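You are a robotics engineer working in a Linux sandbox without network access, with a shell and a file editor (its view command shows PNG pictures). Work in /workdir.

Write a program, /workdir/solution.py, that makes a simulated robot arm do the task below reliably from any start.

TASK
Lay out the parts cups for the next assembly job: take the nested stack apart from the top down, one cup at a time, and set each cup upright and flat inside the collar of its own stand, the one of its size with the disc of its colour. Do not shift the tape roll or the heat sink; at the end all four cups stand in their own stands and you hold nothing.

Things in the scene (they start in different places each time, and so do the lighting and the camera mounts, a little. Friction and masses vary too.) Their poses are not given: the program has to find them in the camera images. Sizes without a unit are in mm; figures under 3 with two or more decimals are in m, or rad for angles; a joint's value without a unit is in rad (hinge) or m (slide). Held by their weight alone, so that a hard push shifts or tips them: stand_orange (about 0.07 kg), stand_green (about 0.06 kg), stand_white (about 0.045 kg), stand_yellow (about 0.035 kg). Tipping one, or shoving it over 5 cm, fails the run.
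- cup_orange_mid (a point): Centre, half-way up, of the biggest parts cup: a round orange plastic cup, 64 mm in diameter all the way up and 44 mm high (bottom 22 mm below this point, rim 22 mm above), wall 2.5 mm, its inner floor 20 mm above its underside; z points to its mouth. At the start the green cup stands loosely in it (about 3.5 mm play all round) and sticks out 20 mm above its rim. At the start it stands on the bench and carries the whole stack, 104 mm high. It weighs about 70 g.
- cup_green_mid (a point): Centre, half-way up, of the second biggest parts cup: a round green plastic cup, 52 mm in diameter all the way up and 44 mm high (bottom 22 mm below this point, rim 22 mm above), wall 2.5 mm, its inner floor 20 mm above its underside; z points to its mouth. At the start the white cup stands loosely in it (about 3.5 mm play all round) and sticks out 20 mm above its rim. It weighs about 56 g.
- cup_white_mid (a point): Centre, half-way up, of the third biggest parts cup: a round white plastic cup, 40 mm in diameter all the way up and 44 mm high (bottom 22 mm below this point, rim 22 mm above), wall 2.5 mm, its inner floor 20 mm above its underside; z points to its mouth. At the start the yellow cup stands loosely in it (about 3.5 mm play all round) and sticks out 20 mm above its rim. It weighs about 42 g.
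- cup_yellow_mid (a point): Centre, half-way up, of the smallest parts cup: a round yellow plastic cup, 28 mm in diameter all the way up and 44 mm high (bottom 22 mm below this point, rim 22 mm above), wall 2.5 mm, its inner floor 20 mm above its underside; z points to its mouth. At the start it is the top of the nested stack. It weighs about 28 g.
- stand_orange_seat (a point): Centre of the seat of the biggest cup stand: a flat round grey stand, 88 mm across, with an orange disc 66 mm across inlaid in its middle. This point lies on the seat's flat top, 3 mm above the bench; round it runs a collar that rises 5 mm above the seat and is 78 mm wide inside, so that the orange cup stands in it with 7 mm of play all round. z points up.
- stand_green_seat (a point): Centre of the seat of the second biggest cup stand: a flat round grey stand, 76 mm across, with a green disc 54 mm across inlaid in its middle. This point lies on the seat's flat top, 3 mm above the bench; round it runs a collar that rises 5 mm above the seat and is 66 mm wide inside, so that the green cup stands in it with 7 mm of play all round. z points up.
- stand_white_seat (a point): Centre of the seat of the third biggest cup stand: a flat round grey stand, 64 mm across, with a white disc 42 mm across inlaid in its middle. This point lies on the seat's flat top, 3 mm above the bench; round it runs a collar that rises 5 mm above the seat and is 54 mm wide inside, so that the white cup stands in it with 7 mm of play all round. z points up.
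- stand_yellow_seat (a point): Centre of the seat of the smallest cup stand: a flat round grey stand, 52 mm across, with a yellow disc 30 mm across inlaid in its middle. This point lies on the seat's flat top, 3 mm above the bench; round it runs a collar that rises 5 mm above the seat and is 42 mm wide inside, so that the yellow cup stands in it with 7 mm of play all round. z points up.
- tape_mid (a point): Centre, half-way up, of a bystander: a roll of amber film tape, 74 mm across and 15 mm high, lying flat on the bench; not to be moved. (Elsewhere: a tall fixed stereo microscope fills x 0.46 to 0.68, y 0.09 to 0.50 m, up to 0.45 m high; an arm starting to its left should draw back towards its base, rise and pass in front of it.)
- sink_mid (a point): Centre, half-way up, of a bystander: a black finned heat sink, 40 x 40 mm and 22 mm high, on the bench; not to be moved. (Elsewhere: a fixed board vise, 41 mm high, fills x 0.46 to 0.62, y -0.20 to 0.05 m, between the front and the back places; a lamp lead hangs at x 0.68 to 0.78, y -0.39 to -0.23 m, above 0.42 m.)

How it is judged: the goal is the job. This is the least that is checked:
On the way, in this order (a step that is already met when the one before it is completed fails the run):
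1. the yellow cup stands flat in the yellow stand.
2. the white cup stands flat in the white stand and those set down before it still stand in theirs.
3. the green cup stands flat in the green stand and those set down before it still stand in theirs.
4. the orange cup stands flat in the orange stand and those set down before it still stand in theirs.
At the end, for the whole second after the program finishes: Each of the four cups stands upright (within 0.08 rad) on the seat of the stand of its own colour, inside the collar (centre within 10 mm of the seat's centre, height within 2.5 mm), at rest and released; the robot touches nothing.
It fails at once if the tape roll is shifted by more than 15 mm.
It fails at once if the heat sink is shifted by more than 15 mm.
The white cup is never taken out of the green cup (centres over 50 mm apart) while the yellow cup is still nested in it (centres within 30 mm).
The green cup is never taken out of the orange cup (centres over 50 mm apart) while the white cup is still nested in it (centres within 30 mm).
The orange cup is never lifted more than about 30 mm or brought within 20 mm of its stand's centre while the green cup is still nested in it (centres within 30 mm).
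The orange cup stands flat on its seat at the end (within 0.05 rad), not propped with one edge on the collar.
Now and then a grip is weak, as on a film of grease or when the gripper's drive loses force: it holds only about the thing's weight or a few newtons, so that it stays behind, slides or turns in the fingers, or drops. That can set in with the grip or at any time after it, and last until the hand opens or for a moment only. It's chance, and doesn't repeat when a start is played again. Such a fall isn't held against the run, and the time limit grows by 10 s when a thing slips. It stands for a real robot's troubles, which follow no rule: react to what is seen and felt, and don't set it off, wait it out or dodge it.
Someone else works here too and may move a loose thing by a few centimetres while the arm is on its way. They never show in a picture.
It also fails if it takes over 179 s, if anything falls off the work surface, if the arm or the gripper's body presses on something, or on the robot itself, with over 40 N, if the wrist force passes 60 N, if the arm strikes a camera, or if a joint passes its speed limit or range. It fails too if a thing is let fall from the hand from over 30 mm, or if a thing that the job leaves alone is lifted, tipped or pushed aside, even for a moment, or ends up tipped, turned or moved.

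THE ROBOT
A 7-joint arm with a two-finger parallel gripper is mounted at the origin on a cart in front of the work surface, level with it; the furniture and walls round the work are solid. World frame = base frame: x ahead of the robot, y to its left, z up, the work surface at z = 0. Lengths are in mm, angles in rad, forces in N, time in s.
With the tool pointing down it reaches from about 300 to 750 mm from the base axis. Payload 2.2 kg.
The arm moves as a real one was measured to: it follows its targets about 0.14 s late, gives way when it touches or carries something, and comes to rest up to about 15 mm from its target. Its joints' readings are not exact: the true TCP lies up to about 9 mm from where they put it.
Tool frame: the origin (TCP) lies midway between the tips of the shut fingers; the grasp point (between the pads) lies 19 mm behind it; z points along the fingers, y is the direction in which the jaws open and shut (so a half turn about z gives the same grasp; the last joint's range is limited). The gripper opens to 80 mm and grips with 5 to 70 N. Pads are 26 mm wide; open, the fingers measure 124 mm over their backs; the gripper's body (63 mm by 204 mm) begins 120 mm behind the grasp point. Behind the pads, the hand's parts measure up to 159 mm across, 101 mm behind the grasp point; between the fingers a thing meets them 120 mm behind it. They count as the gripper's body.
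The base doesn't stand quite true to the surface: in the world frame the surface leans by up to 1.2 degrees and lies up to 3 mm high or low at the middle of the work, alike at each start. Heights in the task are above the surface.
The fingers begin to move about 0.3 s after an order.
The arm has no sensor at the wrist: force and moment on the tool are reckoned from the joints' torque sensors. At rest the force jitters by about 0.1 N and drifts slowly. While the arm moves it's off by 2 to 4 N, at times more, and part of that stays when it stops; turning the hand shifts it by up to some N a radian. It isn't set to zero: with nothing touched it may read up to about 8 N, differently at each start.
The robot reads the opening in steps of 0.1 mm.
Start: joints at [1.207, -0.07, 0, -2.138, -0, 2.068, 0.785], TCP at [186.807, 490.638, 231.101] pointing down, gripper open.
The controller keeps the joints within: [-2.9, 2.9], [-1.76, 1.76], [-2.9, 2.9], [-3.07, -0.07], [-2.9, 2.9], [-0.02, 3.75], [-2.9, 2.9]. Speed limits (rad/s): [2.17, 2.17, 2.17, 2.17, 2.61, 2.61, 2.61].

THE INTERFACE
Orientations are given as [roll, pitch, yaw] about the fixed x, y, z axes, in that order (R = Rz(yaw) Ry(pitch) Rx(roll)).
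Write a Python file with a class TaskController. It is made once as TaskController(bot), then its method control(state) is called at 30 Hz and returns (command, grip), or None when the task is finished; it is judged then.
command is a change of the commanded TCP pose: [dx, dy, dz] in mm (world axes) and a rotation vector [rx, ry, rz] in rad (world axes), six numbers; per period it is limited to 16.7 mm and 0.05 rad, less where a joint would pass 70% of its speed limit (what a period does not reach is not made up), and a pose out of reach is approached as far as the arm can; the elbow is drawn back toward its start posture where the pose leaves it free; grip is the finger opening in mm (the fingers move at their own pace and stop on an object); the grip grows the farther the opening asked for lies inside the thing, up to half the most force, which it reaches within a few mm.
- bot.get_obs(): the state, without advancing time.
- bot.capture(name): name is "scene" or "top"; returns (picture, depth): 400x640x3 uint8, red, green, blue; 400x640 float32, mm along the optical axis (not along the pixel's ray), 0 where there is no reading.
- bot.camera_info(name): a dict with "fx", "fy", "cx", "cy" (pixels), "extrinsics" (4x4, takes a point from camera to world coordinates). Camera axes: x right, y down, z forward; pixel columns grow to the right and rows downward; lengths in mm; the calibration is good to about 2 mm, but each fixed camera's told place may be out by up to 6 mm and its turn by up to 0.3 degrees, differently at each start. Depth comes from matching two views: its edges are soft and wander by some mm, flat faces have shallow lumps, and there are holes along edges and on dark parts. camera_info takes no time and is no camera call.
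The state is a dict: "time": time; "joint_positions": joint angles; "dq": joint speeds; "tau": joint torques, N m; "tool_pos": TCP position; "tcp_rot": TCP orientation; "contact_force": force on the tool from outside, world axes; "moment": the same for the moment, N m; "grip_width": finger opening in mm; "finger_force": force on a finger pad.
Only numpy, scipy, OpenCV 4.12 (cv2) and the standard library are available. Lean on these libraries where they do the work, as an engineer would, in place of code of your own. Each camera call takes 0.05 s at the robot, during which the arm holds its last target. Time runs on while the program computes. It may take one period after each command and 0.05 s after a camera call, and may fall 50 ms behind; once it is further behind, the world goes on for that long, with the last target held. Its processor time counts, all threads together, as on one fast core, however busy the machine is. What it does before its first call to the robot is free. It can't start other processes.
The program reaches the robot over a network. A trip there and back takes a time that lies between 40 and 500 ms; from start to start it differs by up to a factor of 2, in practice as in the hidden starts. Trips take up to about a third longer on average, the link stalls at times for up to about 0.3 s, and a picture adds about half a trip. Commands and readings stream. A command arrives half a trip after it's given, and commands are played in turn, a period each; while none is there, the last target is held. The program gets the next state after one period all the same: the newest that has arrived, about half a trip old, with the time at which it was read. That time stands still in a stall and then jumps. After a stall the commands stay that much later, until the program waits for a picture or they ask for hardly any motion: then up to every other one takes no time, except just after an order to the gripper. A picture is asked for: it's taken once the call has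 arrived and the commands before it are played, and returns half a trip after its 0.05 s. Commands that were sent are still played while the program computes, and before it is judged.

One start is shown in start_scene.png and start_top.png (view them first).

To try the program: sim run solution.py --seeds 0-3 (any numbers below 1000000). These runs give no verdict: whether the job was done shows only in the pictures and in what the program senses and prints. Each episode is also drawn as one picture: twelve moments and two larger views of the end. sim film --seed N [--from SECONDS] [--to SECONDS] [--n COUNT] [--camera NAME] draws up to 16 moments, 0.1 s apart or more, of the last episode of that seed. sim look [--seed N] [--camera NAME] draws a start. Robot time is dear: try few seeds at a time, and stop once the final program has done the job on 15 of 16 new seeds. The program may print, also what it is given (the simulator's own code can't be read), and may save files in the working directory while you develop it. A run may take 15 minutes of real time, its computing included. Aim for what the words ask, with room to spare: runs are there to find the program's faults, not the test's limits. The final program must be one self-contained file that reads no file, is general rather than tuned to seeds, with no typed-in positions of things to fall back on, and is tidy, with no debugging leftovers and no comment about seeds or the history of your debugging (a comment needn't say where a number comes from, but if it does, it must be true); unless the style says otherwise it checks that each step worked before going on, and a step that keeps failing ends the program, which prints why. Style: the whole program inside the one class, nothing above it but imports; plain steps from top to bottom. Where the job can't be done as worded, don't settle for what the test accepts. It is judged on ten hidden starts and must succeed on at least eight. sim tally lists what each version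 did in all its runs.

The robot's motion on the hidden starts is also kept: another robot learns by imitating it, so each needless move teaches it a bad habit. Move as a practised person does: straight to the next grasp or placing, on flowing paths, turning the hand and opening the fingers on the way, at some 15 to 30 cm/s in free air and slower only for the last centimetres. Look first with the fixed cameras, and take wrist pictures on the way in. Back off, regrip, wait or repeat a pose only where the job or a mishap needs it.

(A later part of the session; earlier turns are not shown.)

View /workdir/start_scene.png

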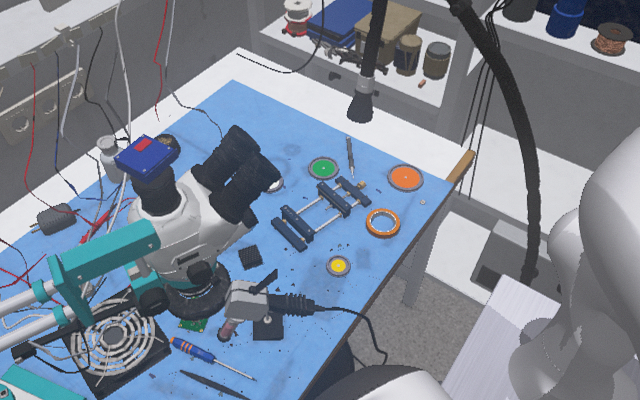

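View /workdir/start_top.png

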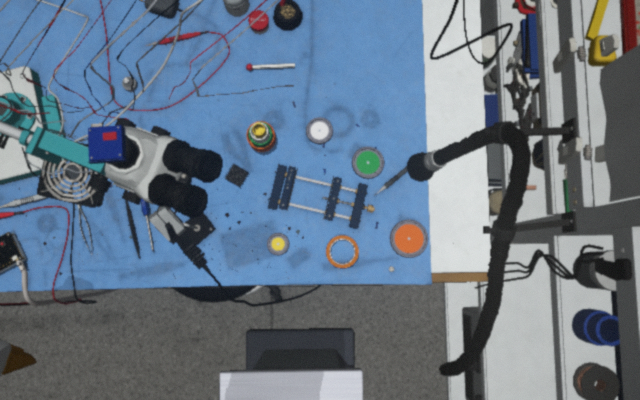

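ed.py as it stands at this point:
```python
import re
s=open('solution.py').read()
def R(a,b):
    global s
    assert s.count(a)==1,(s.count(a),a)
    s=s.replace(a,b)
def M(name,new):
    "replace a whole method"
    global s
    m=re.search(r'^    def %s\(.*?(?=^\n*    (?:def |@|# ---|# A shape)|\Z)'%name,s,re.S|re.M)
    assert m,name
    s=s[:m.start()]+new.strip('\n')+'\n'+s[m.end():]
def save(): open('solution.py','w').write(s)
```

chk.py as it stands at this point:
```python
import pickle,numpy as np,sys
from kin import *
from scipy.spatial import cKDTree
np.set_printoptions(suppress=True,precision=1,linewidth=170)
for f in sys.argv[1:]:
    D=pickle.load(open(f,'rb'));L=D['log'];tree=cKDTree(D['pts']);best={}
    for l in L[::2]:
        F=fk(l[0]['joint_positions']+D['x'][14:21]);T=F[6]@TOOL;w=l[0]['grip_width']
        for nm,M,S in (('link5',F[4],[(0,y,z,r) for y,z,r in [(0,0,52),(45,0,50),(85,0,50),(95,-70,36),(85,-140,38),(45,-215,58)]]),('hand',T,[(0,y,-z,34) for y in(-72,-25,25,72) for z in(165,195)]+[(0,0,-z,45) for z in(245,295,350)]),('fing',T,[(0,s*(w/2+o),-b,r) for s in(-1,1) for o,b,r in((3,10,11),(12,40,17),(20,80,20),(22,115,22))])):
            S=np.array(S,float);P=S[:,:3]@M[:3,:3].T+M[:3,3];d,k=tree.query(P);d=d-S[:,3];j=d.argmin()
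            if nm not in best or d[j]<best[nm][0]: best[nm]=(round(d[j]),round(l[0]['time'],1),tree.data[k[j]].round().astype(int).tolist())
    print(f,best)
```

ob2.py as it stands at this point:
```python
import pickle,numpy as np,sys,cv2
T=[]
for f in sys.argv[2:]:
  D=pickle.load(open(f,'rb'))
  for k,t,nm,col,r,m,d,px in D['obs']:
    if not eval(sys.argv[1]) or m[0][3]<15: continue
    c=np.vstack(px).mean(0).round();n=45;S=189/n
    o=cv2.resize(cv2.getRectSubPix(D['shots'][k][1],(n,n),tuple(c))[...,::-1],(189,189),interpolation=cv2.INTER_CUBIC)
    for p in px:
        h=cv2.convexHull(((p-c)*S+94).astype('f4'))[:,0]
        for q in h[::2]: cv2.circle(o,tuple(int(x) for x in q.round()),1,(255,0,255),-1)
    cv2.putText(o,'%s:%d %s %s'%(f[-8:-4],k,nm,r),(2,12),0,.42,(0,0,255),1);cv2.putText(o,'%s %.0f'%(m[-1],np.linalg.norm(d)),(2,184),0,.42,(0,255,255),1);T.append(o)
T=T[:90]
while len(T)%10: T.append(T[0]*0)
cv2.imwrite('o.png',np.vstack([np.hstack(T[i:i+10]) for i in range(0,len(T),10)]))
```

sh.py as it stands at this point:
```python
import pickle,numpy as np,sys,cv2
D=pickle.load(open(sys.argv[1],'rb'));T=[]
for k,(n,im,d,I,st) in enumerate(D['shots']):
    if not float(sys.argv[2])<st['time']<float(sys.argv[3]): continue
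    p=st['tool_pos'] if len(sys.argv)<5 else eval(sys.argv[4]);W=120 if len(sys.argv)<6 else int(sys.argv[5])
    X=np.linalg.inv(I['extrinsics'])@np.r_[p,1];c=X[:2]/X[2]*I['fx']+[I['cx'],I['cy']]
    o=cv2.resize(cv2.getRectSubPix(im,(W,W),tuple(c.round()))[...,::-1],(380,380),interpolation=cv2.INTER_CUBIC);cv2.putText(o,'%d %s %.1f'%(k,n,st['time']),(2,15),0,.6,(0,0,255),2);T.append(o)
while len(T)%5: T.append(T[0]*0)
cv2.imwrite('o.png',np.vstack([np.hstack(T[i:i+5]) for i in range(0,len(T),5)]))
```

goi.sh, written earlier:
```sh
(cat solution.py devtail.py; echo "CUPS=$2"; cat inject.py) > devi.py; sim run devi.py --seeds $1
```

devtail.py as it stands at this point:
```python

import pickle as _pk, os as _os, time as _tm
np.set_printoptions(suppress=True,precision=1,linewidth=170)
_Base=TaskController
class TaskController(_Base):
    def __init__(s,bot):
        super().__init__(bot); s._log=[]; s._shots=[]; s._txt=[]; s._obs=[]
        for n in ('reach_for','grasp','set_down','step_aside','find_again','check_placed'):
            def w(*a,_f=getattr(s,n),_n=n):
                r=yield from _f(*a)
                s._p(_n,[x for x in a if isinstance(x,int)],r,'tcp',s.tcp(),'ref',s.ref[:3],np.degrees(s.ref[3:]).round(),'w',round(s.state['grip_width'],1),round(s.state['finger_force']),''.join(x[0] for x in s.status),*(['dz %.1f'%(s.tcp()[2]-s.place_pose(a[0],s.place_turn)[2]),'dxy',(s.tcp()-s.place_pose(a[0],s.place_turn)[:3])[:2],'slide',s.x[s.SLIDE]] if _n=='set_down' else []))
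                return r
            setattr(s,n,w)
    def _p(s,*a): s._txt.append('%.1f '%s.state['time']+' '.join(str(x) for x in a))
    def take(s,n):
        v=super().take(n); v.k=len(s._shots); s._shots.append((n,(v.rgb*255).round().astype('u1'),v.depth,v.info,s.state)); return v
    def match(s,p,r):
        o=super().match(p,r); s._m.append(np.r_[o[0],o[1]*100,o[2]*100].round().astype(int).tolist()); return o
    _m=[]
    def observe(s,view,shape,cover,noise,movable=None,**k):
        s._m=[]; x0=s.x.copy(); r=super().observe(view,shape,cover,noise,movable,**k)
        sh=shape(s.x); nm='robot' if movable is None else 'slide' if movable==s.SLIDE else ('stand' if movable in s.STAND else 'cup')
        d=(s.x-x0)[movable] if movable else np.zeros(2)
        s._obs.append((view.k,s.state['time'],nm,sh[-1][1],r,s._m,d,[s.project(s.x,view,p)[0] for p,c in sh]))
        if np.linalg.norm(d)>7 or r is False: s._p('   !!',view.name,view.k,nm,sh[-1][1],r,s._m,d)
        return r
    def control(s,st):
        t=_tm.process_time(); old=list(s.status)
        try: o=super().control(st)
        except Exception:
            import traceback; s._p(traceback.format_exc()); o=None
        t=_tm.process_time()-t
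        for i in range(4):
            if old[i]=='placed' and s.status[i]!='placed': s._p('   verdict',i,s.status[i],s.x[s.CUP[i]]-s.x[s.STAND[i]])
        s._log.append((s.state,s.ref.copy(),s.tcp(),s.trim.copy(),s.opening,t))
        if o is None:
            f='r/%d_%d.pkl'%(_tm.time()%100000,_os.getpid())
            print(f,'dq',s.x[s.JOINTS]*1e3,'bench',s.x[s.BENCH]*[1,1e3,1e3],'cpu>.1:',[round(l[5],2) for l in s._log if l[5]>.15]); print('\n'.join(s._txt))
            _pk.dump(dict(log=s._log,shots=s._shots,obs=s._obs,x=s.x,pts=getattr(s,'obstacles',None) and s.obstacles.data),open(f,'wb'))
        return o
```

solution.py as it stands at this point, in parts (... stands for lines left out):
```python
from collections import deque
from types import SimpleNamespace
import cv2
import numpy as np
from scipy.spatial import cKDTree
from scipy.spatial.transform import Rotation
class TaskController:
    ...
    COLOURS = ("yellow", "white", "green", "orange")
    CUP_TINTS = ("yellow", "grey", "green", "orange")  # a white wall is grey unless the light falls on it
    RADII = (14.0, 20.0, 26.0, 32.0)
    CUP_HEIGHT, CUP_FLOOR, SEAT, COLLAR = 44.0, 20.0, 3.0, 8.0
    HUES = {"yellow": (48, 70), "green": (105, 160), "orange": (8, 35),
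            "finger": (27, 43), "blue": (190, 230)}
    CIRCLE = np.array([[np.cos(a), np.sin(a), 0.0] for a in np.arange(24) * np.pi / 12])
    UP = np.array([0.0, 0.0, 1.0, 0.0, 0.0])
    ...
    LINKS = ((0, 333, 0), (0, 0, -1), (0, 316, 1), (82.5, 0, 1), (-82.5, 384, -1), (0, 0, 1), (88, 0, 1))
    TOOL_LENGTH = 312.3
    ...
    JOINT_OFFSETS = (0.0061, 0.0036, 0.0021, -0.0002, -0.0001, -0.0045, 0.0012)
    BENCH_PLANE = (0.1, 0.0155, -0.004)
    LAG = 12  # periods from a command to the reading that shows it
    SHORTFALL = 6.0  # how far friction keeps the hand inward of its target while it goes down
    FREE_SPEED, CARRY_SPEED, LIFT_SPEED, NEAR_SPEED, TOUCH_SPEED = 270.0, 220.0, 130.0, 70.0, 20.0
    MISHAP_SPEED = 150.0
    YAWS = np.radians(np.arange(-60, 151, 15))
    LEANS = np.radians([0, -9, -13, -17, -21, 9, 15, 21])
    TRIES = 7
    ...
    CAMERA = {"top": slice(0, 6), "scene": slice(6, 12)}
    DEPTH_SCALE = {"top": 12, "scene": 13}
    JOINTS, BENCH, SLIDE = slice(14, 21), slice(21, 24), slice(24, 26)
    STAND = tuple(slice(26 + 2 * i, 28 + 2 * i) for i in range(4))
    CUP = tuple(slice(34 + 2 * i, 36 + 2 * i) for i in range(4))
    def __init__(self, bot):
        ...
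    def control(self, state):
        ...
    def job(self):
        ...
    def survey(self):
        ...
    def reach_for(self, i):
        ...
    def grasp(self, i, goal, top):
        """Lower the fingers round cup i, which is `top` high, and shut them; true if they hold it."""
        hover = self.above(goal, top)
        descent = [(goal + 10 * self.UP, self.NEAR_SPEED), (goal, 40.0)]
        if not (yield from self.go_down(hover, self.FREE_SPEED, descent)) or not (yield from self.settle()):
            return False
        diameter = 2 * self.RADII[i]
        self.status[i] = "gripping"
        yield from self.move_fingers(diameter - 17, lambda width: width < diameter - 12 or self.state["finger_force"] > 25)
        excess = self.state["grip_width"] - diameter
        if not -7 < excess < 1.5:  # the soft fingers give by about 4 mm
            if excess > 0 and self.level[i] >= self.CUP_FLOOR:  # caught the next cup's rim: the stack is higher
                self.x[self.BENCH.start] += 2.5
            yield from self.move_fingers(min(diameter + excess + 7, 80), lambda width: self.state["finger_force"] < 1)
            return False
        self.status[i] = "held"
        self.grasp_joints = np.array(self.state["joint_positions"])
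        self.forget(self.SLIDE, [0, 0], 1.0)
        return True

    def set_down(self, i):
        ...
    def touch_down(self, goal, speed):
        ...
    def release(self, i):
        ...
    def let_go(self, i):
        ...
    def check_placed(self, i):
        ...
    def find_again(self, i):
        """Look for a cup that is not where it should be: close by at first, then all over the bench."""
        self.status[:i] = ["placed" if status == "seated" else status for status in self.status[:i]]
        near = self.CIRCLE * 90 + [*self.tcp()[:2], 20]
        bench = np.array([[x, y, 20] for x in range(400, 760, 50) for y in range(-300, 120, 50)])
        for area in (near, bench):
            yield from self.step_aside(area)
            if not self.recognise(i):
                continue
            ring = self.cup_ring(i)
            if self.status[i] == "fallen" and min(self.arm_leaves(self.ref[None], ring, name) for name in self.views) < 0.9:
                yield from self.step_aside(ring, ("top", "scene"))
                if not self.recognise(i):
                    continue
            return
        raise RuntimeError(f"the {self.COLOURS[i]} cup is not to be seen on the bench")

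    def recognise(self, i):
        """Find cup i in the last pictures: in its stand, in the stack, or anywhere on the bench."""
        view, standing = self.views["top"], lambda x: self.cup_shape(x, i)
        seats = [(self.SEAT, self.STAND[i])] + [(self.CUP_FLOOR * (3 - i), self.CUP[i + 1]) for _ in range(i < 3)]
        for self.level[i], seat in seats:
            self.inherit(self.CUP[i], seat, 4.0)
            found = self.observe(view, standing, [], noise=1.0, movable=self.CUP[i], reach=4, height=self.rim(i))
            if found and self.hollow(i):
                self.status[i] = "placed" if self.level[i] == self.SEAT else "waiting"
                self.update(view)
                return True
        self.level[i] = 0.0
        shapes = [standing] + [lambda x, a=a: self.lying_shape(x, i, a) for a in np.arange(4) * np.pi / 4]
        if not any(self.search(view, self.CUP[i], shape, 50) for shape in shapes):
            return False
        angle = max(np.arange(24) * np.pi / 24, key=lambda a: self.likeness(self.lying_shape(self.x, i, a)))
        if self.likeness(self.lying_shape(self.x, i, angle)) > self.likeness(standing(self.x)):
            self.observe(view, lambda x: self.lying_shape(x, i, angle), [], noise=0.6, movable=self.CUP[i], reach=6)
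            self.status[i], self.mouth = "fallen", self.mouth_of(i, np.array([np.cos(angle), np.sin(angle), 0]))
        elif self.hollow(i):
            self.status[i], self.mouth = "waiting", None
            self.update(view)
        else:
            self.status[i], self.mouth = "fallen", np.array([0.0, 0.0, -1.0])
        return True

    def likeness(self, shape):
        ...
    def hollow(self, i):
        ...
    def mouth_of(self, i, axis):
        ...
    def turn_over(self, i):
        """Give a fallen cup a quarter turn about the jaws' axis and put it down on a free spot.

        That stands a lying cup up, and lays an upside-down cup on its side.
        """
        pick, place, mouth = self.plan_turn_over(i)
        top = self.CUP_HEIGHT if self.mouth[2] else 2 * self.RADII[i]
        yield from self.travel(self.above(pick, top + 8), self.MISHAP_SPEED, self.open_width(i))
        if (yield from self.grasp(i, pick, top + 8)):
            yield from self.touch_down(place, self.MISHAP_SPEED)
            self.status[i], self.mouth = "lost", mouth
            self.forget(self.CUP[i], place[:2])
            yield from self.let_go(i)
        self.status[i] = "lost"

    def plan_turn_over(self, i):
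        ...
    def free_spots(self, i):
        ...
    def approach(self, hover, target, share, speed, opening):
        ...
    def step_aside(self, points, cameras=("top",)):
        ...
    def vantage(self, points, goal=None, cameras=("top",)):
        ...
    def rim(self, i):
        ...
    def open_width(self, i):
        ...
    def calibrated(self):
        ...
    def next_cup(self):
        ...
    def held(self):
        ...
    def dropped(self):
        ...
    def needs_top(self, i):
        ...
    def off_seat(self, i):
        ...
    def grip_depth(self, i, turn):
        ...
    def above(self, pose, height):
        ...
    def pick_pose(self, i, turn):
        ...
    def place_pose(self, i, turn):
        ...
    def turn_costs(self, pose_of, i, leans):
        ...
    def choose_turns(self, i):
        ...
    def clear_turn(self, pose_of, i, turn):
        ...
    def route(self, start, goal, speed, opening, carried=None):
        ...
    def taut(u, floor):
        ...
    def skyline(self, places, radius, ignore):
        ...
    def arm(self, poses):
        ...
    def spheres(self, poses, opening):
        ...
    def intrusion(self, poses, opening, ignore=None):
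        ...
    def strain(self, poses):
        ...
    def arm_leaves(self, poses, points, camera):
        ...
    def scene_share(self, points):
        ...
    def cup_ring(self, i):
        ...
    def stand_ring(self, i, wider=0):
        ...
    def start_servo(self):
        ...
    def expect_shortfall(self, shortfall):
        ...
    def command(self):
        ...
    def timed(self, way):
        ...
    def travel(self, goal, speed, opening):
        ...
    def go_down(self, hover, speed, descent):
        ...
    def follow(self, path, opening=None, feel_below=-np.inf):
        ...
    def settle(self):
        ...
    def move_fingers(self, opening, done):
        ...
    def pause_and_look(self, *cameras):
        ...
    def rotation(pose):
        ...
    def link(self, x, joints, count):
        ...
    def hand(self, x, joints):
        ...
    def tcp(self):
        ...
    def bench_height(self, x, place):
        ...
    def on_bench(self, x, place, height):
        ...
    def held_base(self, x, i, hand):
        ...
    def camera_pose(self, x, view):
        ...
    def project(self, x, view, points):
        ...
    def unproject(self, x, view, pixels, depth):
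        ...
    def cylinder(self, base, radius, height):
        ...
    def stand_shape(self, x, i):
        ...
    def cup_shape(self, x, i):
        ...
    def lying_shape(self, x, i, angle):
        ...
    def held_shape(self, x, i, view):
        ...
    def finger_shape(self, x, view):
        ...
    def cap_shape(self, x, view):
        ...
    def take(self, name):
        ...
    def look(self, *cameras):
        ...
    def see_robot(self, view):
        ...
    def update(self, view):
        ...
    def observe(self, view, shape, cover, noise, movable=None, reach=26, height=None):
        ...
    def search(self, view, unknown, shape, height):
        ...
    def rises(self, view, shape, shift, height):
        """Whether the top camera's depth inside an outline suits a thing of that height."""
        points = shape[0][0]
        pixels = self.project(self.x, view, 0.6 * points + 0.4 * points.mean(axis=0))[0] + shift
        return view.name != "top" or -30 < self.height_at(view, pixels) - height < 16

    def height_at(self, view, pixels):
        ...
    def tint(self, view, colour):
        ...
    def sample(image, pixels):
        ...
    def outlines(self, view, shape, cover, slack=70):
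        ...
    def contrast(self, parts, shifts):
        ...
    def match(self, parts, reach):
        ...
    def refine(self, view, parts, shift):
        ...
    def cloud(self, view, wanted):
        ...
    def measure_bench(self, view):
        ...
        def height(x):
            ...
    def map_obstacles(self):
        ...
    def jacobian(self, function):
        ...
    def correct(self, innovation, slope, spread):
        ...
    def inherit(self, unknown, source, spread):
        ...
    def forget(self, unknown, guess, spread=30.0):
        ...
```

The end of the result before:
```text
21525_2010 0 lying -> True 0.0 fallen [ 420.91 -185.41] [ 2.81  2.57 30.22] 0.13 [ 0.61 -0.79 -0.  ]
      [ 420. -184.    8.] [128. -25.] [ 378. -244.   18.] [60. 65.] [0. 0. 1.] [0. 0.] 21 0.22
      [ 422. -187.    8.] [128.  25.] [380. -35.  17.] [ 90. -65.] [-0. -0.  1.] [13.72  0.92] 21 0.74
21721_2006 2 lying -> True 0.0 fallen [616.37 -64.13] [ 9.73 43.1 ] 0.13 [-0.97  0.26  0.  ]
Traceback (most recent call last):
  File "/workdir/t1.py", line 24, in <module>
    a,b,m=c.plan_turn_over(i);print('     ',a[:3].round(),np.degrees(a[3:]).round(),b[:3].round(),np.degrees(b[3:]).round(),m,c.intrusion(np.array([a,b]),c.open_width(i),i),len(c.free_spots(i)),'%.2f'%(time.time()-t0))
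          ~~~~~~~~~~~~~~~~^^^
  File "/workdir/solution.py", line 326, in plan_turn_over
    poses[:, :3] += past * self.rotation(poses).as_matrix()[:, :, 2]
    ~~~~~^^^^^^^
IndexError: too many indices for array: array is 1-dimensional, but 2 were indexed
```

```bash
cd /workdir; cat > e6.py <<'E'
from ed import *
R('''        free = self.sample(self.tint(view, "blue"), self.project(self.x, view, spots[:, None] + disc)[0]).mean(axis=1) > 0.9
''','''        pixels = self.project(self.x, view, spots[:, None] + disc)[0]
        free = self.sample(self.tint(view, "blue") > 0.3, pixels).mean(axis=1) > 0.93
''')
R("(self.RADII[i] + 20) for","(self.RADII[i] + 15) for")
R("> self.RADII[i] + 25\n","> self.RADII[i] + 20\n")
R("self.RADII[k] + 30\n        return spots[free & (np.hypot(spots[:, 0], spots[:, 1]) < 720)]","self.RADII[k] + 24\n        free &= np.hypot(spots[:, 0], spots[:, 1]) < 730\n        if not free.any():\n            raise RuntimeError(\"there is no free spot on the bench\")\n        return spots[free]")
R('self.tint(view, "blue") > 0.9)','self.tint(view, "blue") > 0.4)')
save()
E
python3 e6.py; OMP_NUM_THREADS=1 python3 t1.py
```

```text
21525_2010 0 lying -> True 0.0 waiting [ 425.51 -191.29] [ 2.71  2.47 30.09 30.76 30.28] 0.14 None
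21721_2006 2 lying -> True 0.0 fallen [616.36 -64.1 ] [ 9.68 43.06] 0.13 [-0.97  0.26  0.  ]
      [622. -66.  19.] [165.  35.] [501.  92.  15.] [120. -55.] [-0. -0.  1.] [15.27  0.25] 12 0.46
      [612. -63.  18.] [165. -25.] [ 680. -274.   20.] [90. 65.] [0. 0. 1.] [0.   6.98] 12 0.62
21649_2009 1 tape -> True 0.0 fallen [ 440.62 -127.99] [ 5.01 34.99 35.11] 0.15 [ 0.  0. -1.]
      [ 441. -133.   13.] [90. 35.] [380. -32.  12.] [ 90. -55.] [-0.  1. -0.] [7.75 0.  ] 26 0.30
      [ 441. -133.   13.] [90. 35.] [380. -32.  12.] [ 90. -55.] [ 0. -1.  0.] [7.75 0.  ] 26 0.59
21824_2048 1 lying -> True 0.0 fallen [460.26  -9.77] [ 2.89 38.07] 0.15 [-0.97 -0.26 -0.  ]
      [464.  -9.   9.] [ 15. -25.] [ 375. -223.   16.] [60. 65.] [ 0. -0.  1.] [13.48  3.13] 19 0.42
      [456. -11.   9.] [195. -25.] [ 680. -249.   20.] [90. 65.] [-0.  0.  1.] [22.24  0.  ] 19 0.75
21864_2056 0 lying -> True 0.0 fallen [ 602.32 -121.24] [26.17] 0.13 [-0.5   0.87  0.  ]
      [ 603. -123.   12.] [120.  35.] [479.  62.  19.] [120. -55.] [0. 0. 1.] [16.35  0.  ] 39 0.32
      the fallen yellow cup lies where the hand cannot safely turn it over
21932_2065 1 lying -> True 0.0 fallen [ 568.76 -193.94] [ 21.11 473.    37.6 ] 0.18 [1. 0. 0.]
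      [ 563. -194.   12.] [ 0. 35.] [384. -33.  13.] [ 60. -55.] [-0.  0.  1.] [11.79  0.53] 22 0.37
      the fallen white cup lies where the hand cannot safely turn it over
21636_2005 1 up -> True 0.0 fallen [ 443.32 -184.12] [373.32  33.96] 0.14 [-0.26  0.97  0.  ]
      [ 444. -188.   10.] [105.  25.] [405. -31.  16.] [ 90. -65.] [-0.  0.  1.] [0. 0.] 27 0.26
      [ 442. -180.   10.] [105. -25.] [ 375. -248.   16.] [60. 65.] [ 0. -0.  1.] [5.01 0.  ] 27 0.60
21119_1803 3 up -> False 0.0 lost [666.07  55.77] [ 1.92  1.37 18.5   2.53  1.39] 0.05 None
21124_1802 1 nest -> True 40.0 waiting [692.81  54.55] [ 5.51 62.02 57.81 61.39] 0.04 None
21110_1800 0 nest -> True 60.0 waiting [685.63  52.92] [ 5.27 89.46 87.29 89.52] 0.04 None
21850_2074 1 invert -> False 0.0 lost [ 635.95 -334.79] [3.35 6.37 7.25] 0.18 None
21110_1800 0 seated -> True 3.0 seated [ 442.98 -254.57] [29.61 30.69 29.2 ] 0.06 None
21110_1800 1 seated -> False 0.0 lost [618.87 120.77] [] 0.19 None
21292_1879 0 seated -> True 3.0 seated [ 619.36 -172.98] [22.98 25.04 23.98] 0.07 None
21292_1879 2 seated -> True 3.0 seated [ 446.38 -251.9 ] [24.61 21.4  23.96] 0.07 None
20794_1641 1 seated -> True 3.0 seated [699.25 -72.56] [24.74 23.62 25.37] 0.06 None
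20794_1641 3 seated -> True 3.0 seated [684.36  57.63] [23.43 21.11 23.56] 0.03 None
21636_2005 0 seated -> False 0.0 lost [ 550. -100.] [] 0.02 None
```

```bash
cd /workdir; cat > e7.py <<'E'
from ed import *
R('''            ring = self.cup_ring(i)
            if self.status[i] == "fallen" and min(self.arm_leaves(self.ref[None], ring, name) for name in self.views) < 0.9:
                yield from self.step_aside(ring, ("top", "scene"))
                if not self.recognise(i):
                    continue
            return
''','''            ring = self.CIRCLE[::2] * (self.RADII[i] + 12) + self.on_bench(self.x, self.x[self.CUP[i]], 25)
            cameras = ("top", "scene") if self.status[i] == "fallen" and not laid_down else ("top",)
            if all(self.arm_leaves(self.ref[None], ring, camera)[0] > 0.9 for camera in cameras):
                return
            yield from self.step_aside(ring, ("top", "scene"))
            if self.recognise(i):
                return
''')
R('''        for area in (near, bench):
''','''        laid_down = self.mouth
        for area in (near, bench):
''')
R("and not laid_down else","and laid_down is None else")
R('''            yield from self.step_aside(ring, ("top", "scene"))
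''','''            yield from self.step_aside(ring, ("top", "scene"))
            self.mouth = laid_down
''')
R("shape, 50) for","shape, 48) for")
R("-30 < self.height_at","-34 < self.height_at")
R('''"waiting", None
''','''"waiting", None
''')
R('''        self.forget(self.SLIDE, [0, 0], 1.0)
''','''        self.forget(self.SLIDE, [0, 0], 1.0)
''')
R('''            self.status[i], self.mouth = "lost", mouth
            self.forget(self.CUP[i], place[:2])
            yield from self.let_go(i)
        self.status[i] = "lost"
''','''            laid_down = None if self.dropped() else mouth
            self.status[i] = "lost"
            self.forget(self.CUP[i], place[:2])
            yield from self.let_go(i)
        self.status[i], self.mouth = "lost", laid_down
''')
R('''        if (yield from self.grasp(i, pick, top + 8)):''','''        laid_down = None
        if (yield from self.grasp(i, pick, top + 8)):''')
save()
E
python3 e7.py; sed -i "s/'find_again',/'find_again','turn_over',/; s/''.join(x\[0\] for x in s.status),/''.join(x[0] for x in s.status),s.mouth if s.mouth is not None else '',/" devtail.py; sh goi.sh 30-33 [0,0,1,1,2,3] | cut -c1-170;python3 chk.py r/*
```

```text
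seed 30: ran (21.86 s, 1.12 s of it while the program computed)
  peaks (forces smoothed over 0.04 s; joint_speed as a share of its limit): {'wrist_N': 6.25, 'joint_speed': 0.48}
  printed:
    The white cup slipped out of the fingers.
    The white cup has fallen over.
    Stopped: the fallen white cup lies where the hand cannot safely turn it over
    r/22422_2346.pkl dq [ 6.2  3.3  2.1 -0.  -0.2 -4.3  1.2] bench [-0.2 15.  -4.6] cpu>.1: [0.97, 0.15, 0.22, 1.11]
    5.1 reach_for [0] True tcp [ 446.1 -252.   118.6] ref [ 450.4 -255.8  121.1] [105.   0.] w 56.0 0 wwww 
    7.2 grasp [0] True tcp [ 452.9 -255.    85.3] ref [ 451.  -255.6   87.2] [105.   0.] w 24.7 35 hwww 
    11.5 set_down [0] True tcp [436.2  24.9  26.9] ref [435.4  24.6  24.9] [105.   0.] w 24.7 35 hwww  dz -0.1 dxy [0.9 0.2] slide [0. 0.]
    14.5 reach_for [1] True tcp [ 451.8 -257.3   97.3] ref [ 453.1 -259.   101.1] [120.   0.] w 68.0 0 swww 
    14.5    verdict 0 seated [1.  0.3]
    16.6 grasp [1] True tcp [ 453.5 -258.3   66.6] ref [ 452.9 -258.7   67. ] [120.   0.] w 36.9 35 shww 
    17.2 INJECT 1 0.25
    18.1 set_down [1] False tcp [ 549.8 -169.2  104.6] ref [ 609.  -134.9   91.1] [120.   0.] w 27.3 0 shww  dz 72.3 dxy [-139.2  -97.7] slide [0. 0.]
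    19.9 step_aside [] None tcp [676.9 -85.  156.9] ref [680. -90. 160.] [120.   0.] w 68.0 0 slww 
    19.9    !! top 9 cup grey False [[3, 2, 18, 100], [3, 2, 18, 100]] [0. 0.]
    19.9 find_again [1] None tcp [676.9 -85.  156.9] ref [680. -90. 160.] [120.   0.] w 68.0 0 sfww [ 0.1 -1.  -0. ]
    19.9    verdict 0 seated [0.9 0.2]
seed 31: ran (77.65 s, 1.62 s of it while the program computed)
  peaks (forces smoothed over 0.04 s; joint_speed as a share of its limit): {'wrist_N': 8.38, 'joint_speed': 0.47}; upsets: ['stand_yellow was moved 18 mm at 4.3 s']
  printed:
    The yellow cup slipped out of the fingers.
    The white cup slipped out of the fingers.
    The white cup has fallen over.
    All four cups stand in their stands.
    r/22710_2349.pkl dq [ 6.5  3.2  2.7  0.3  0.5 -4.4  1.4] bench [ 0.3 15.1 -3.8] cpu>.1: [0.91, 0.15, 0.16, 0.22, 0.15, 0.15, 0.29, 0.83, 0.17, 0.36, 0.18]
    5.2    !! scene 2 robot finger False [[0, -3, 23, 92]] [0. 0.]
    5.5 reach_for [0] True tcp [ 618.1 -182.1  118.3] ref [ 618.4 -184.9  123.7] [120.   0.] w 56.0 0 wwww 
    7.7 grasp [0] True tcp [ 617.7 -185.2   86. ] ref [ 615.3 -184.    89.6] [120.   0.] w 24.5 35 hwww 
    8.6 set_down [0] False tcp [ 618.5 -184.3  109.5] ref [ 647.  -143.6  131.1] [120.   0.] w 17.6 0 hwww  dz 79.6 dxy [ -80.6 -106.8] slide [0. 0.]
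    10.2    !! scene 5 robot finger False [[-2, 0, 26, 94]] [0. 0.]
    10.6 reach_for [0] True tcp [ 618.3 -184.5  118.2] ref [ 615.2 -184.   123.6] [120.   0.] w 56.0 0 wwww 
    12.8 grasp [0] True tcp [ 617.8 -184.2   88.9] ref [ 616.9 -183.9   89.6] [120.   0.] w 22.7 35 hwww 
    15.0    !! scene 8 stand yellow True [[-3, 3, 58, 30], [-5, 5, 80, 36]] [ 0.1 18.1]
    18.0 set_down [0] True tcp [699.3 -58.3  29. ] ref [698.3 -58.   27. ] [120.   0.] w 23.1 35 hwww  dz -3.9 dxy [ 1.  -0.3] slide [0. 0.]
    20.8    !! scene 11 robot finger False [[4, -5, 31, 56]] [0. 0.]
    21.2 reach_for [1] True tcp [ 622.9 -185.6   98.1] ref [ 617.1 -184.9  103.6] [120.  15.] w 68.0 0 swww 
    21.2    verdict 0 seated [ 0.3 -0.1]
    23.4 grasp [1] True tcp [ 616.2 -183.9   72.9] ref [ 617.  -184.7   72.9] [120.  15.] w 34.1 35 shww 
    25.1 INJECT 1 0.65
    26.1 set_down [1] False tcp [652.5 -43.  103.5] ref [669.5  -9.2  94.4] [-15.  15.] w 28.1 0 shww  dz 67.5 dxy [-34.5 -92.4] slide [0. 0.]
    28.3 step_aside [] None tcp [708.7  62.1 225. ] ref [705.  60. 230.] [-15.   0.] w 68.0 0 slww 
    28.3    !! top 14 cup white False [[0, 3, 82, 100]] [0. 0.]
    28.3    !! top 14 cup grey False [[2, -2, 14, 100], [2, -2, 14, 100]] [0. 0.]
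    28.3 find_again [1] None tcp [708.7  62.1 225. ] ref [705.  60. 230.] [-15.   0.] w 68.0 0 sfww [-1.  -0.3 -0. ]
    28.3    verdict 0 seated [0.2 0.2]
    34.3 grasp [1] True tcp [616.3 -85.9  12.9] ref [612.5 -86.7  12. ] [ 15. -25.] w 35.2 35 shww [-1.  -0.3 -0. ]
    40.7    !! top 17 robot dark False [[-4, 0, 8, 85]] [0. 0.]
    41.2 turn_over [1] None tcp [ 373.1 -219.5   14.7] ref [ 372.2 -219.5   13.9] [30. 65.] w 63.1 0 slww [ 0. -0.  1.]
    44.1 step_aside [] None tcp [ 458.4 -168.6   87.9] ref [ 455. -165.   90.] [30. 21.] w 68.0 0 plww [ 0. -0.  1.]
    44.1    !! top 18 cup white False [[1, 3, 82, 100]] [0. 0.]
    44.1 find_again [1] None tcp [ 458.4 -168.6   87.9] ref [ 455. -165.   90.] [30. 21.] w 68.0 0 pwww 
    46.2 reach_for [1] True tcp [ 378.3 -217.1   58.4] ref [ 377.8 -213.7   60.2] [-30.  21.] w 68.0 0 pwww 
    48.0    verdict 0 seated [ 0.3 -0. ]
    48.5 grasp [1] True tcp [ 379.2 -213.1   20.7] ref [ 377.8 -214.9   19.8] [-30.  21.] w 35.6 35 shww 
    54.0 set_down [1] True tcp [685.3  49.4  27.3] ref [686.1  50.7  25.3] [-45.  21.] w 35.6 35 shww  dz -0.1 dxy [-0.8 -1.3] slide [0. 0.]
    57.3    !! scene 24 robot finger False [[0, 1, 27, 92]] [0. 0.]
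    57.3 reach_for [2] True tcp [ 623.9 -185.7   79.9] ref [ 617.9 -185.9   83.7] [-60.   0.] w 80.0 0 spww 
    59.0    verdict 1 seated [-4.5 -3.4]
    59.5 grasp [2] True tcp [ 617.  -185.1   49.7] ref [ 617.4 -185.8   49.7] [-60.   0.] w 47.1 35 sshw 
    64.1 set_down [2] True tcp [446.1  19.8  28.8] ref [445.7  19.9  26.8] [-60.   0.] w 47.1 35 sshw  dz -0.5 dxy [ 0.4 -0.1] slide [-0.2  0.1]
    67.5    !! scene 28 robot finger False [[0, 0, 28, 100]] [0. 0.]
    67.5    !! scene 28 cup green False [[0, -1, 36, 100], [1, -12, 37, 100]] [0. 0.]
    67.5 reach_for [3] True tcp [ 613.8 -185.6   56.2] ref [ 616.9 -184.9   63.6] [-60.   0.] w 80.0 0 sspw 
    69.3    verdict 2 seated [-0.2 -0.5]
    69.7 grasp [3] True tcp [ 618.6 -184.3   19. ] ref [ 617.2 -184.9   18.6] [-60.   0.] w 60.3 35 sssh 
    74.0 set_down [3] True tcp [ 447.  -264.8   20.1] ref [ 446.1 -264.6   18.1] [-60.   0.] w 60.3 35 sssh  dz 0.4 dxy [ 0.9 -0.2] slide [-0.  0.]
    76.2 check_placed [3] None tcp [ 448.7 -265.1   74.4] ref [ 446.1 -264.6   78.1] [-60.   0.] w 80.0 0 ssss 
    76.2    verdict 3 seated [1.1 0. ]
seed 32: ran (57.68 s, 1.16 s of it while the program computed)
  peaks (forces smoothed over 0.04 s; joint_speed as a share of its limit): {'wrist_N': 8.69, 'joint_speed': 0.57}
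  printed:
    The white cup slipped out of the fingers.
    All four cups stand in their stands.
    r/22604_2350.pkl dq [ 6.7  3.3  2.   0.3 -0.7 -4.8  1.4] bench [ 0.  14.9 -4.9] cpu>.1: [1.1, 0.16, 0.18, 0.27, 0.35, 0.22, 0.18]
    5.8 reach_for [0] True tcp [703.1  65.5 227.4] ref [705.  60. 230.] [135.  -9.] w 56.0 0 wwww 
    8.9 grasp [0] True tcp [688.4  67.5  87.6] ref [687.7  67.2  91.6] [135.  -9.] w 24.8 35 hwww 
    13.9 set_down [0] True tcp [ 446.9 -266.6   28.3] ref [ 446.6 -266.4   26.3] [150.  -9.] w 24.8 35 hwww  dz -0.3 dxy [ 0.3 -0.2] slide [ 0. -0.]
    17.8    !! top 7 robot dark False [[1, 0, 36, 100]] [0. 0.]
    17.8 reach_for [1] True tcp [700.1  59.4 227. ] ref [705.  60. 230.] [135. -13.] w 68.0 0 swww 
    17.8    verdict 0 seated [-0.   0.3]
    20.7 grasp [1] True tcp [688.   65.3  67.9] ref [687.9  64.9  72.4] [135. -13.] w 37.0 36 shww 
    22.0 INJECT 1 0.82
    23.0 set_down [1] False tcp [450.   29.3  60.9] ref [433.5  27.9  57.2] [120. -13.] w 28.9 0 shww  dz 33.7 dxy [16.4  1.3] slide [0. 0.]
    24.9 step_aside [] None tcp [355.9 111.6  87.9] ref [355. 110.  90.] [120.   0.] w 68.0 0 slww 
    24.9    !! top 9 cup white False [[1, 1, 61, 100], [1, 1, 61, 100]] [0. 0.]
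    24.9    !! top 9 cup grey False [[-3, -1, 16, 100], [-3, -1, 16, 100]] [0. 0.]
    24.9 find_again [1] None tcp [355.8 111.6  87.8] ref [355. 110.  90.] [120.   0.] w 68.0 0 swww 
    24.9    verdict 0 seated [0.1 0.3]
    26.7 reach_for [1] True tcp [483.9  37.8  57.1] ref [488.6  34.2  60.6] [150.   0.] w 68.0 0 swww 
    29.3 grasp [1] True tcp [487.9  32.7  15.2] ref [487.8  33.2  15.6] [150.   0.] w 38.0 34 shww 
    32.9 set_down [1] True tcp [435.   25.6  17.4] ref [434.   26.7  15.4] [135.   0.] w 38.0 34 shww  dz -0.1 dxy [ 1.  -1.1] slide [0.1 0.1]
    35.4 reach_for [2] True tcp [498.   11.2  99.2] ref [501.   11.7 100.2] [135.  -4.] w 80.0 0 spww 
    38.8 grasp [2] True tcp [687.8  66.6  51.2] ref [687.6  64.8  53.3] [135. -17.] w 48.9 35 sphw 
    42.7 set_down [2] True tcp [695.8 -73.4  35.1] ref [696.1 -73.9  33.1] [135. -17.] w 48.9 35 sphw  dz 0.3 dxy [-0.3  0.6] slide [0.3 0.5]
    43.1    verdict 1 seated [-0.9  1.3]
    44.9 reach_for [3] True tcp [687.2 -89.2  85.2] ref [680. -90.  90.] [135. -17.] w 80.0 0 sssw 
    44.9    verdict 2 seated [0.6 0.7]
    48.0 grasp [3] True tcp [689.4  64.5  21.6] ref [688.1  65.1  22.2] [135. -17.] w 60.5 35 sssh 
    54.1 set_down [3] True tcp [ 616.9 -173.7   27.1] ref [ 615.4 -173.2   25.1] [-60. -17.] w 60.5 35 sssh  dz 2.0 dxy [ 1.5 -0.4] slide [0. 0.]
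    56.2 check_placed [3] None tcp [ 618.7 -174.    80.9] ref [ 615.4 -173.2   85.1] [-60. -17.] w 80.0 0 ssss 
    56.2    verdict 3 seated [0.4 0.9]
seed 33: ran (58.54 s, 1.25 s of it while the program computed)
  peaks (forces smoothed over 0.04 s; joint_speed as a share of its limit): {'wrist_N': 9.27, 'joint_speed': 0.61}; upsets: ['stand_yellow was moved 18 mm at 9.1 s']
  printed:
    The white cup slipped out of the fingers.
    All four cups stand in their stands.
    r/22589_2347.pkl dq [ 5.4  3.9  1.5 -0.2 -0.4 -4.8  1.1] bench [ 0.2 15.2 -3.9] cpu>.1: [0.91, 0.4, 0.24, 0.32, 0.16, 0.18, 0.17]
    4.9 reach_for [0] True tcp [578.8  31.7 117.5] ref [580.  35. 125.] [ 90. -21.] w 56.0 0 wwww 
    7.8 grasp [0] True tcp [686.2  56.8  88.6] ref [683.3  56.2  92.4] [ 90. -13.] w 24.7 35 hwww 
    10.4    !! scene 5 stand yellow True [[-3, -3, 18, 62], [-6, -3, 86, 68]] [18.2  2.1]
    12.8 set_down [0] True tcp [ 626.1 -180.7   32.7] ref [ 625.9 -180.7   30.7] [ 90. -13.] w 24.7 35 hwww  dz 0.9 dxy [0.2 0. ] slide [-0.1 -0. ]
    16.1 reach_for [1] True tcp [617.5 -72.1 120.3] ref [618.7 -74.9 125.9] [28. -4.] w 68.0 0 swww 
    16.1    verdict 0 seated [ 0.1 -1.2]
    21.8 grasp [1] True tcp [688.5  55.2  70.8] ref [686.8  55.2  71.5] [-60.   9.] w 36.8 34 shww 
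    23.6 INJECT 1 0.8
    24.5 set_down [1] False tcp [ 475.4 -254.3   66.3] ref [ 455.4 -270.8   61.5] [-30.   9.] w 28.9 0 shww  dz 34.7 dxy [20.  16.4] slide [0. 0.]
    26.6 step_aside [] None tcp [ 333.9 -211.    87.6] ref [ 330. -215.   90.] [-30.   0.] w 68.0 0 slww 
    26.6    !! top 9 cup white False [[-1, 1, 85, 100]] [0. 0.]
    26.6    !! top 9 cup grey False [[-2, -2, 4, 100], [-4, 1, 8, 100]] [0. 0.]
    26.6 find_again [1] None tcp [ 333.9 -211.    87.6] ref [ 330. -215.   90.] [-30.   0.] w 68.0 0 swww 
    26.6    verdict 0 seated [ 0.1 -1.6]
    28.3 reach_for [1] True tcp [ 510.  -225.3   57.9] ref [ 512.3 -225.8   62. ] [-60.   0.] w 68.0 0 swww 
    30.7 grasp [1] True tcp [ 512.9 -224.7   17.8] ref [ 512.4 -224.9   17. ] [-60.   0.] w 37.1 35 shww 
    34.4 set_down [1] True tcp [ 456.8 -270.6   20.7] ref [ 455.1 -270.3   18.7] [-60.   0.] w 37.1 35 shww  dz 0.6 dxy [ 1.7 -0.3] slide [0. 0.]
    37.5 reach_for [2] True tcp [ 572.2 -100.9   77.8] ref [576.6 -99.8  82.1] [-52.   8.] w 80.0 0 ssww 
    37.5    verdict 1 seated [ 2.9 -3. ]
    40.6 grasp [2] True tcp [684.9  54.   50.9] ref [685.6  53.8  52.9] [-45.  15.] w 48.4 35 sshw 
    44.3 set_down [2] True tcp [685.  -73.1  35.1] ref [685.2 -73.4  33.1] [-45.  15.] w 48.4 35 sshw  dz 0.7 dxy [-0.3  0.3] slide [-0.   0.1]
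    44.7    verdict 2 seated [0.6 0.9]
    47.3 reach_for [3] True tcp [584.5 -88.6  87.8] ref [580. -90.  90.] [-45.   0.] w 80.0 0 sssw 
    50.5 grasp [3] True tcp [685.7  53.8  21. ] ref [686.5  53.6  23.3] [-45.  21.] w 59.8 35 sssh 
    54.9 set_down [3] True tcp [438.3  26.5  20.8] ref [437.9  27.3  18.8] [-45.  21.] w 59.8 35 sssh  dz 0.3 dxy [ 0.4 -0.8] slide [-0.1  0.1]
    57.0 check_placed [3] None tcp [440.6  27.2  74. ] ref [437.9  27.3  78.8] [-45.  21.] w 80.0 0 ssss 
    57.0    verdict 3 seated [0.5 0. ]
seed 30 drawn, picture: /workdir/pics/film_40_30.png
seed 31 drawn, picture: /workdir/pics/film_40_31.png
seed 32 drawn, picture: /workdir/pics/film_40_32.png
seed 33 drawn, picture: /workdir/pics/film_40_33.png
4 run
r/22422_2346.pkl {'link5': (77, 13.0, [469, 148, 350]), 'hand': (31, 2.9, [467, 158, 371]), 'fing': (32, 12.3, [511, 18, 37])}
r/22589_2347.pkl {'link5': (19, 19.3, [560, 133, 387]), 'hand': (8, 14.8, [680, -250, 420]), 'fing': (10, 35.0, [450, -279, 13])}
r/22604_2350.pkl {'link5': (23, 47.2, [570, 126, 380]), 'hand': (4, 18.8, [808, 5, 480]), 'fing': (10, 29.1, [518, 47, 14])}
r/22710_2349.pkl {'link5': (30, 25.4, [572, 118, 369]), 'hand': (15, 56.9, [680, -230, 440]), 'fing': (11, 41.3, [398, -149, 13])}
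```

View /workdir/pics/film_40_31.png

```bash
cd /workdir; python3 ob2.py "(nm=='robot' and col=='finger' and r is not True) or (nm=='cup' and r is False and col=='green')" r/22710_2349.pkl old/21249_1862.pkl old/21292_1879.pkl old/20806_1643.pkl; python3 - <<'E'
import pickle,cv2,numpy as np,glob
for f in sorted(glob.glob('/workdir/old/2*.pkl'))+sorted(glob.glob('/workdir/r/*')):
    D=pickle.load(open(f,'rb'));H=[];O=[];Y=[]
    for k,t,nm,col,r,m,d,px in D['obs']:
        if D['shots'][k][0]!='scene' or m[0][3]<70 or (col,nm) not in(('finger','robot'),('orange','cup'),('yellow','cup')): continue
        hsv=cv2.cvtColor(D['shots'][k][1].astype('f4')/255,cv2.COLOR_RGB2HSV)
        c=px[0].mean(0).round().astype(int);{'finger':H,'orange':O,'yellow':Y}[col].append(np.median(hsv[c[1]-2:c[1]+3,c[0]-2:c[0]+3].reshape(-1,3),0))
    print(f[-14:],[np.median(x,0).round(2).tolist() if x else None for x in (H,O,Y)].__repr__().replace('000000','')[:0],*[np.median(x,0).round(2) if x else None for x in (H,O,Y)])
E
cp o.png o3.png; python3 sh.py r/22422_2346.pkl 19 21 "[530,-190,20]" 100;python3 -c "
import cv2,numpy as np
a=cv2.imread('o3.png');cv2.imwrite('o.png',np.vstack([a,cv2.imread('o.png')[:,:a.shape[1]]]))"
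```

View /workdir/o.png

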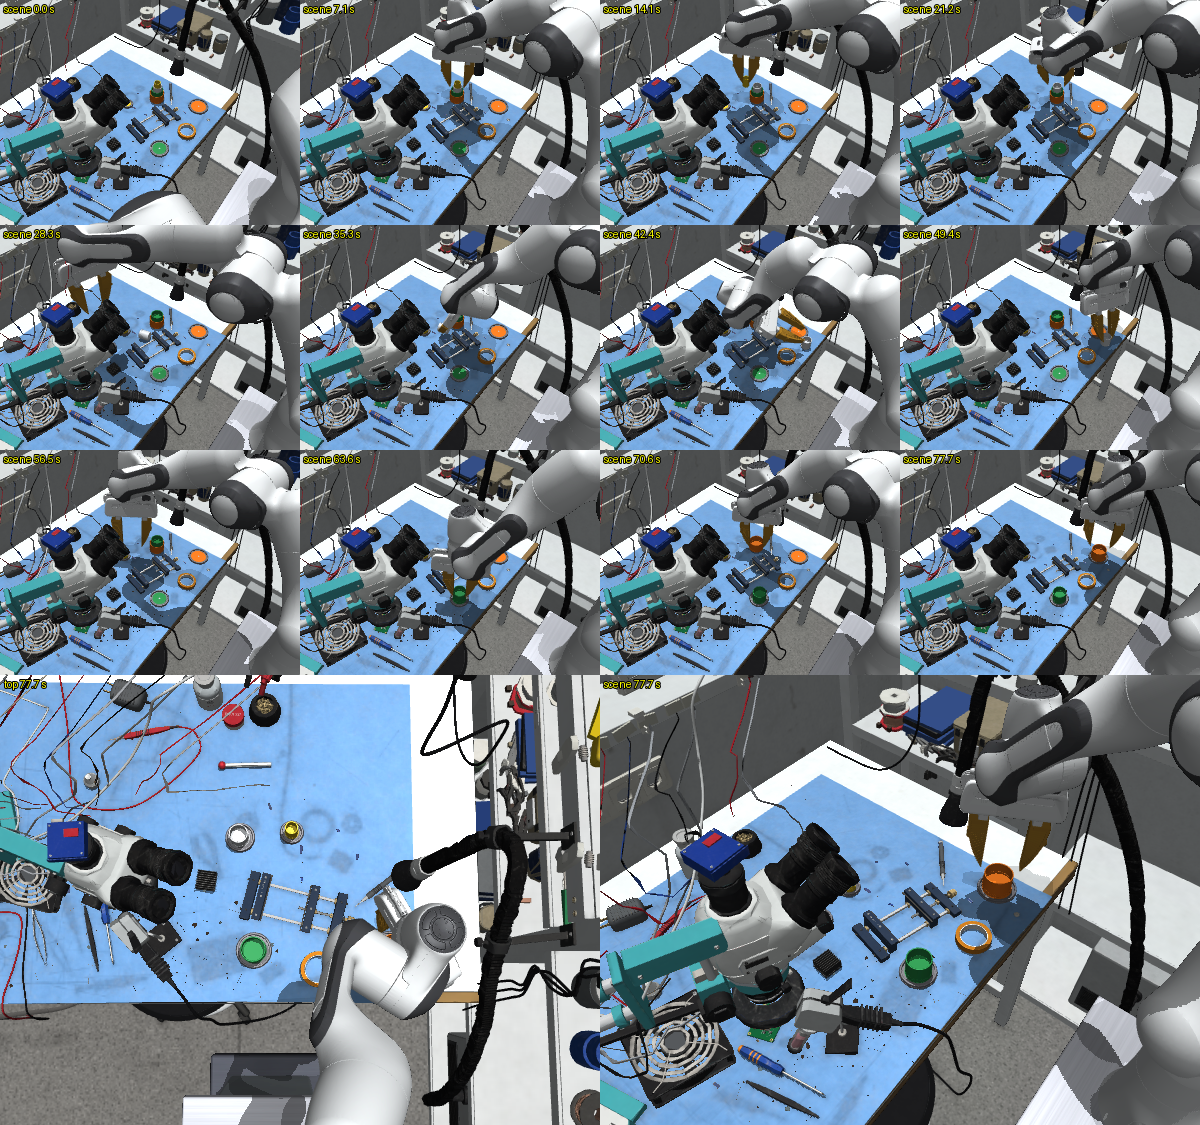

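```text
20181_1409.pkl  [39.77  0.85  0.42] [30.39  0.96  0.94] [50.27  0.93  0.6 ]
20191_1406.pkl  [40.    0.79  0.35] None None
20206_1405.pkl  [32.61  0.47  0.45] [21.65  0.71  0.72] [50.17  0.65  0.59]
20207_1407.pkl  [40.61  0.86  0.5 ] [29.8   0.96  0.93] [50.32  0.95  0.84]
20789_1642.pkl  [31.94  0.52  0.46] [20.99  0.72  0.71] [48.31  0.79  0.73]
20790_1644.pkl  [39.36  0.84  0.37] [25.75  0.93  0.57] [48.79  0.9   0.4 ]
20794_1641.pkl  [33.    0.51  0.42] [31.48  0.9   0.92] [46.23  0.56  0.49]
20806_1643.pkl  [30.77  0.41  0.33] [22.64  0.75  0.52] None
21094_1799.pkl  [40.5   0.85  0.4 ] [28.45  0.95  0.76] [48.46  0.91  0.42]
21110_1800.pkl  [31.15  0.45  0.45] None None
21119_1803.pkl  [40.    0.84  0.39] [27.04  0.95  0.76] [51.38  0.93  0.54]
21124_1802.pkl  [29.67  0.46  0.39] [21.15  0.73  0.69] None
21249_1862.pkl  [40.    0.79  0.38] [28.19  0.82  0.62] [51.75  0.9   0.38]
21279_1871.pkl  [40.26  0.8   0.36] [27.61  0.92  0.49] [48.67  0.93  0.64]
21292_1879.pkl  [30.38  0.37  0.41] None None
21307_1882.pkl  [40.    0.84  0.38] [26.94  0.94  0.61] None
21525_2010.pkl  [40.    0.77  0.4 ] None [50.8   0.92  0.64]
21636_2005.pkl  [40.76  0.83  0.37] [31.76  0.96  0.94] [48.18  0.91  0.42]
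21649_2009.pkl  [33.99  0.57  0.44] [20.53  0.71  0.46] [48.51  0.74  0.53]
21721_2006.pkl  [121.39   0.28   0.29] None None
21824_2048.pkl  [40.    0.81  0.35] None [52.2   0.91  0.46]
21850_2074.pkl  [39.63  0.82  0.37] None [48.81  0.93  0.55]
21864_2056.pkl  [39.75  0.84  0.37] None [48.    0.95  0.83]
21932_2065.pkl  [40.91  0.82  0.41] [32.33  0.96  0.95] [53.64  0.92  0.5 ]
22422_2346.pkl  [40.48  0.82  0.4 ] None [51.12  0.93  0.55]
22589_2347.pkl  [30.19  0.35  0.36] [15.53  0.6   0.54] None
22604_2350.pkl  [41.18  0.8   0.34] [38.42  0.96  0.93] None
22710_2349.pkl  [24.44  0.29  0.34] [22.45  0.76  0.85] [43.88  0.36  0.4 ]
```

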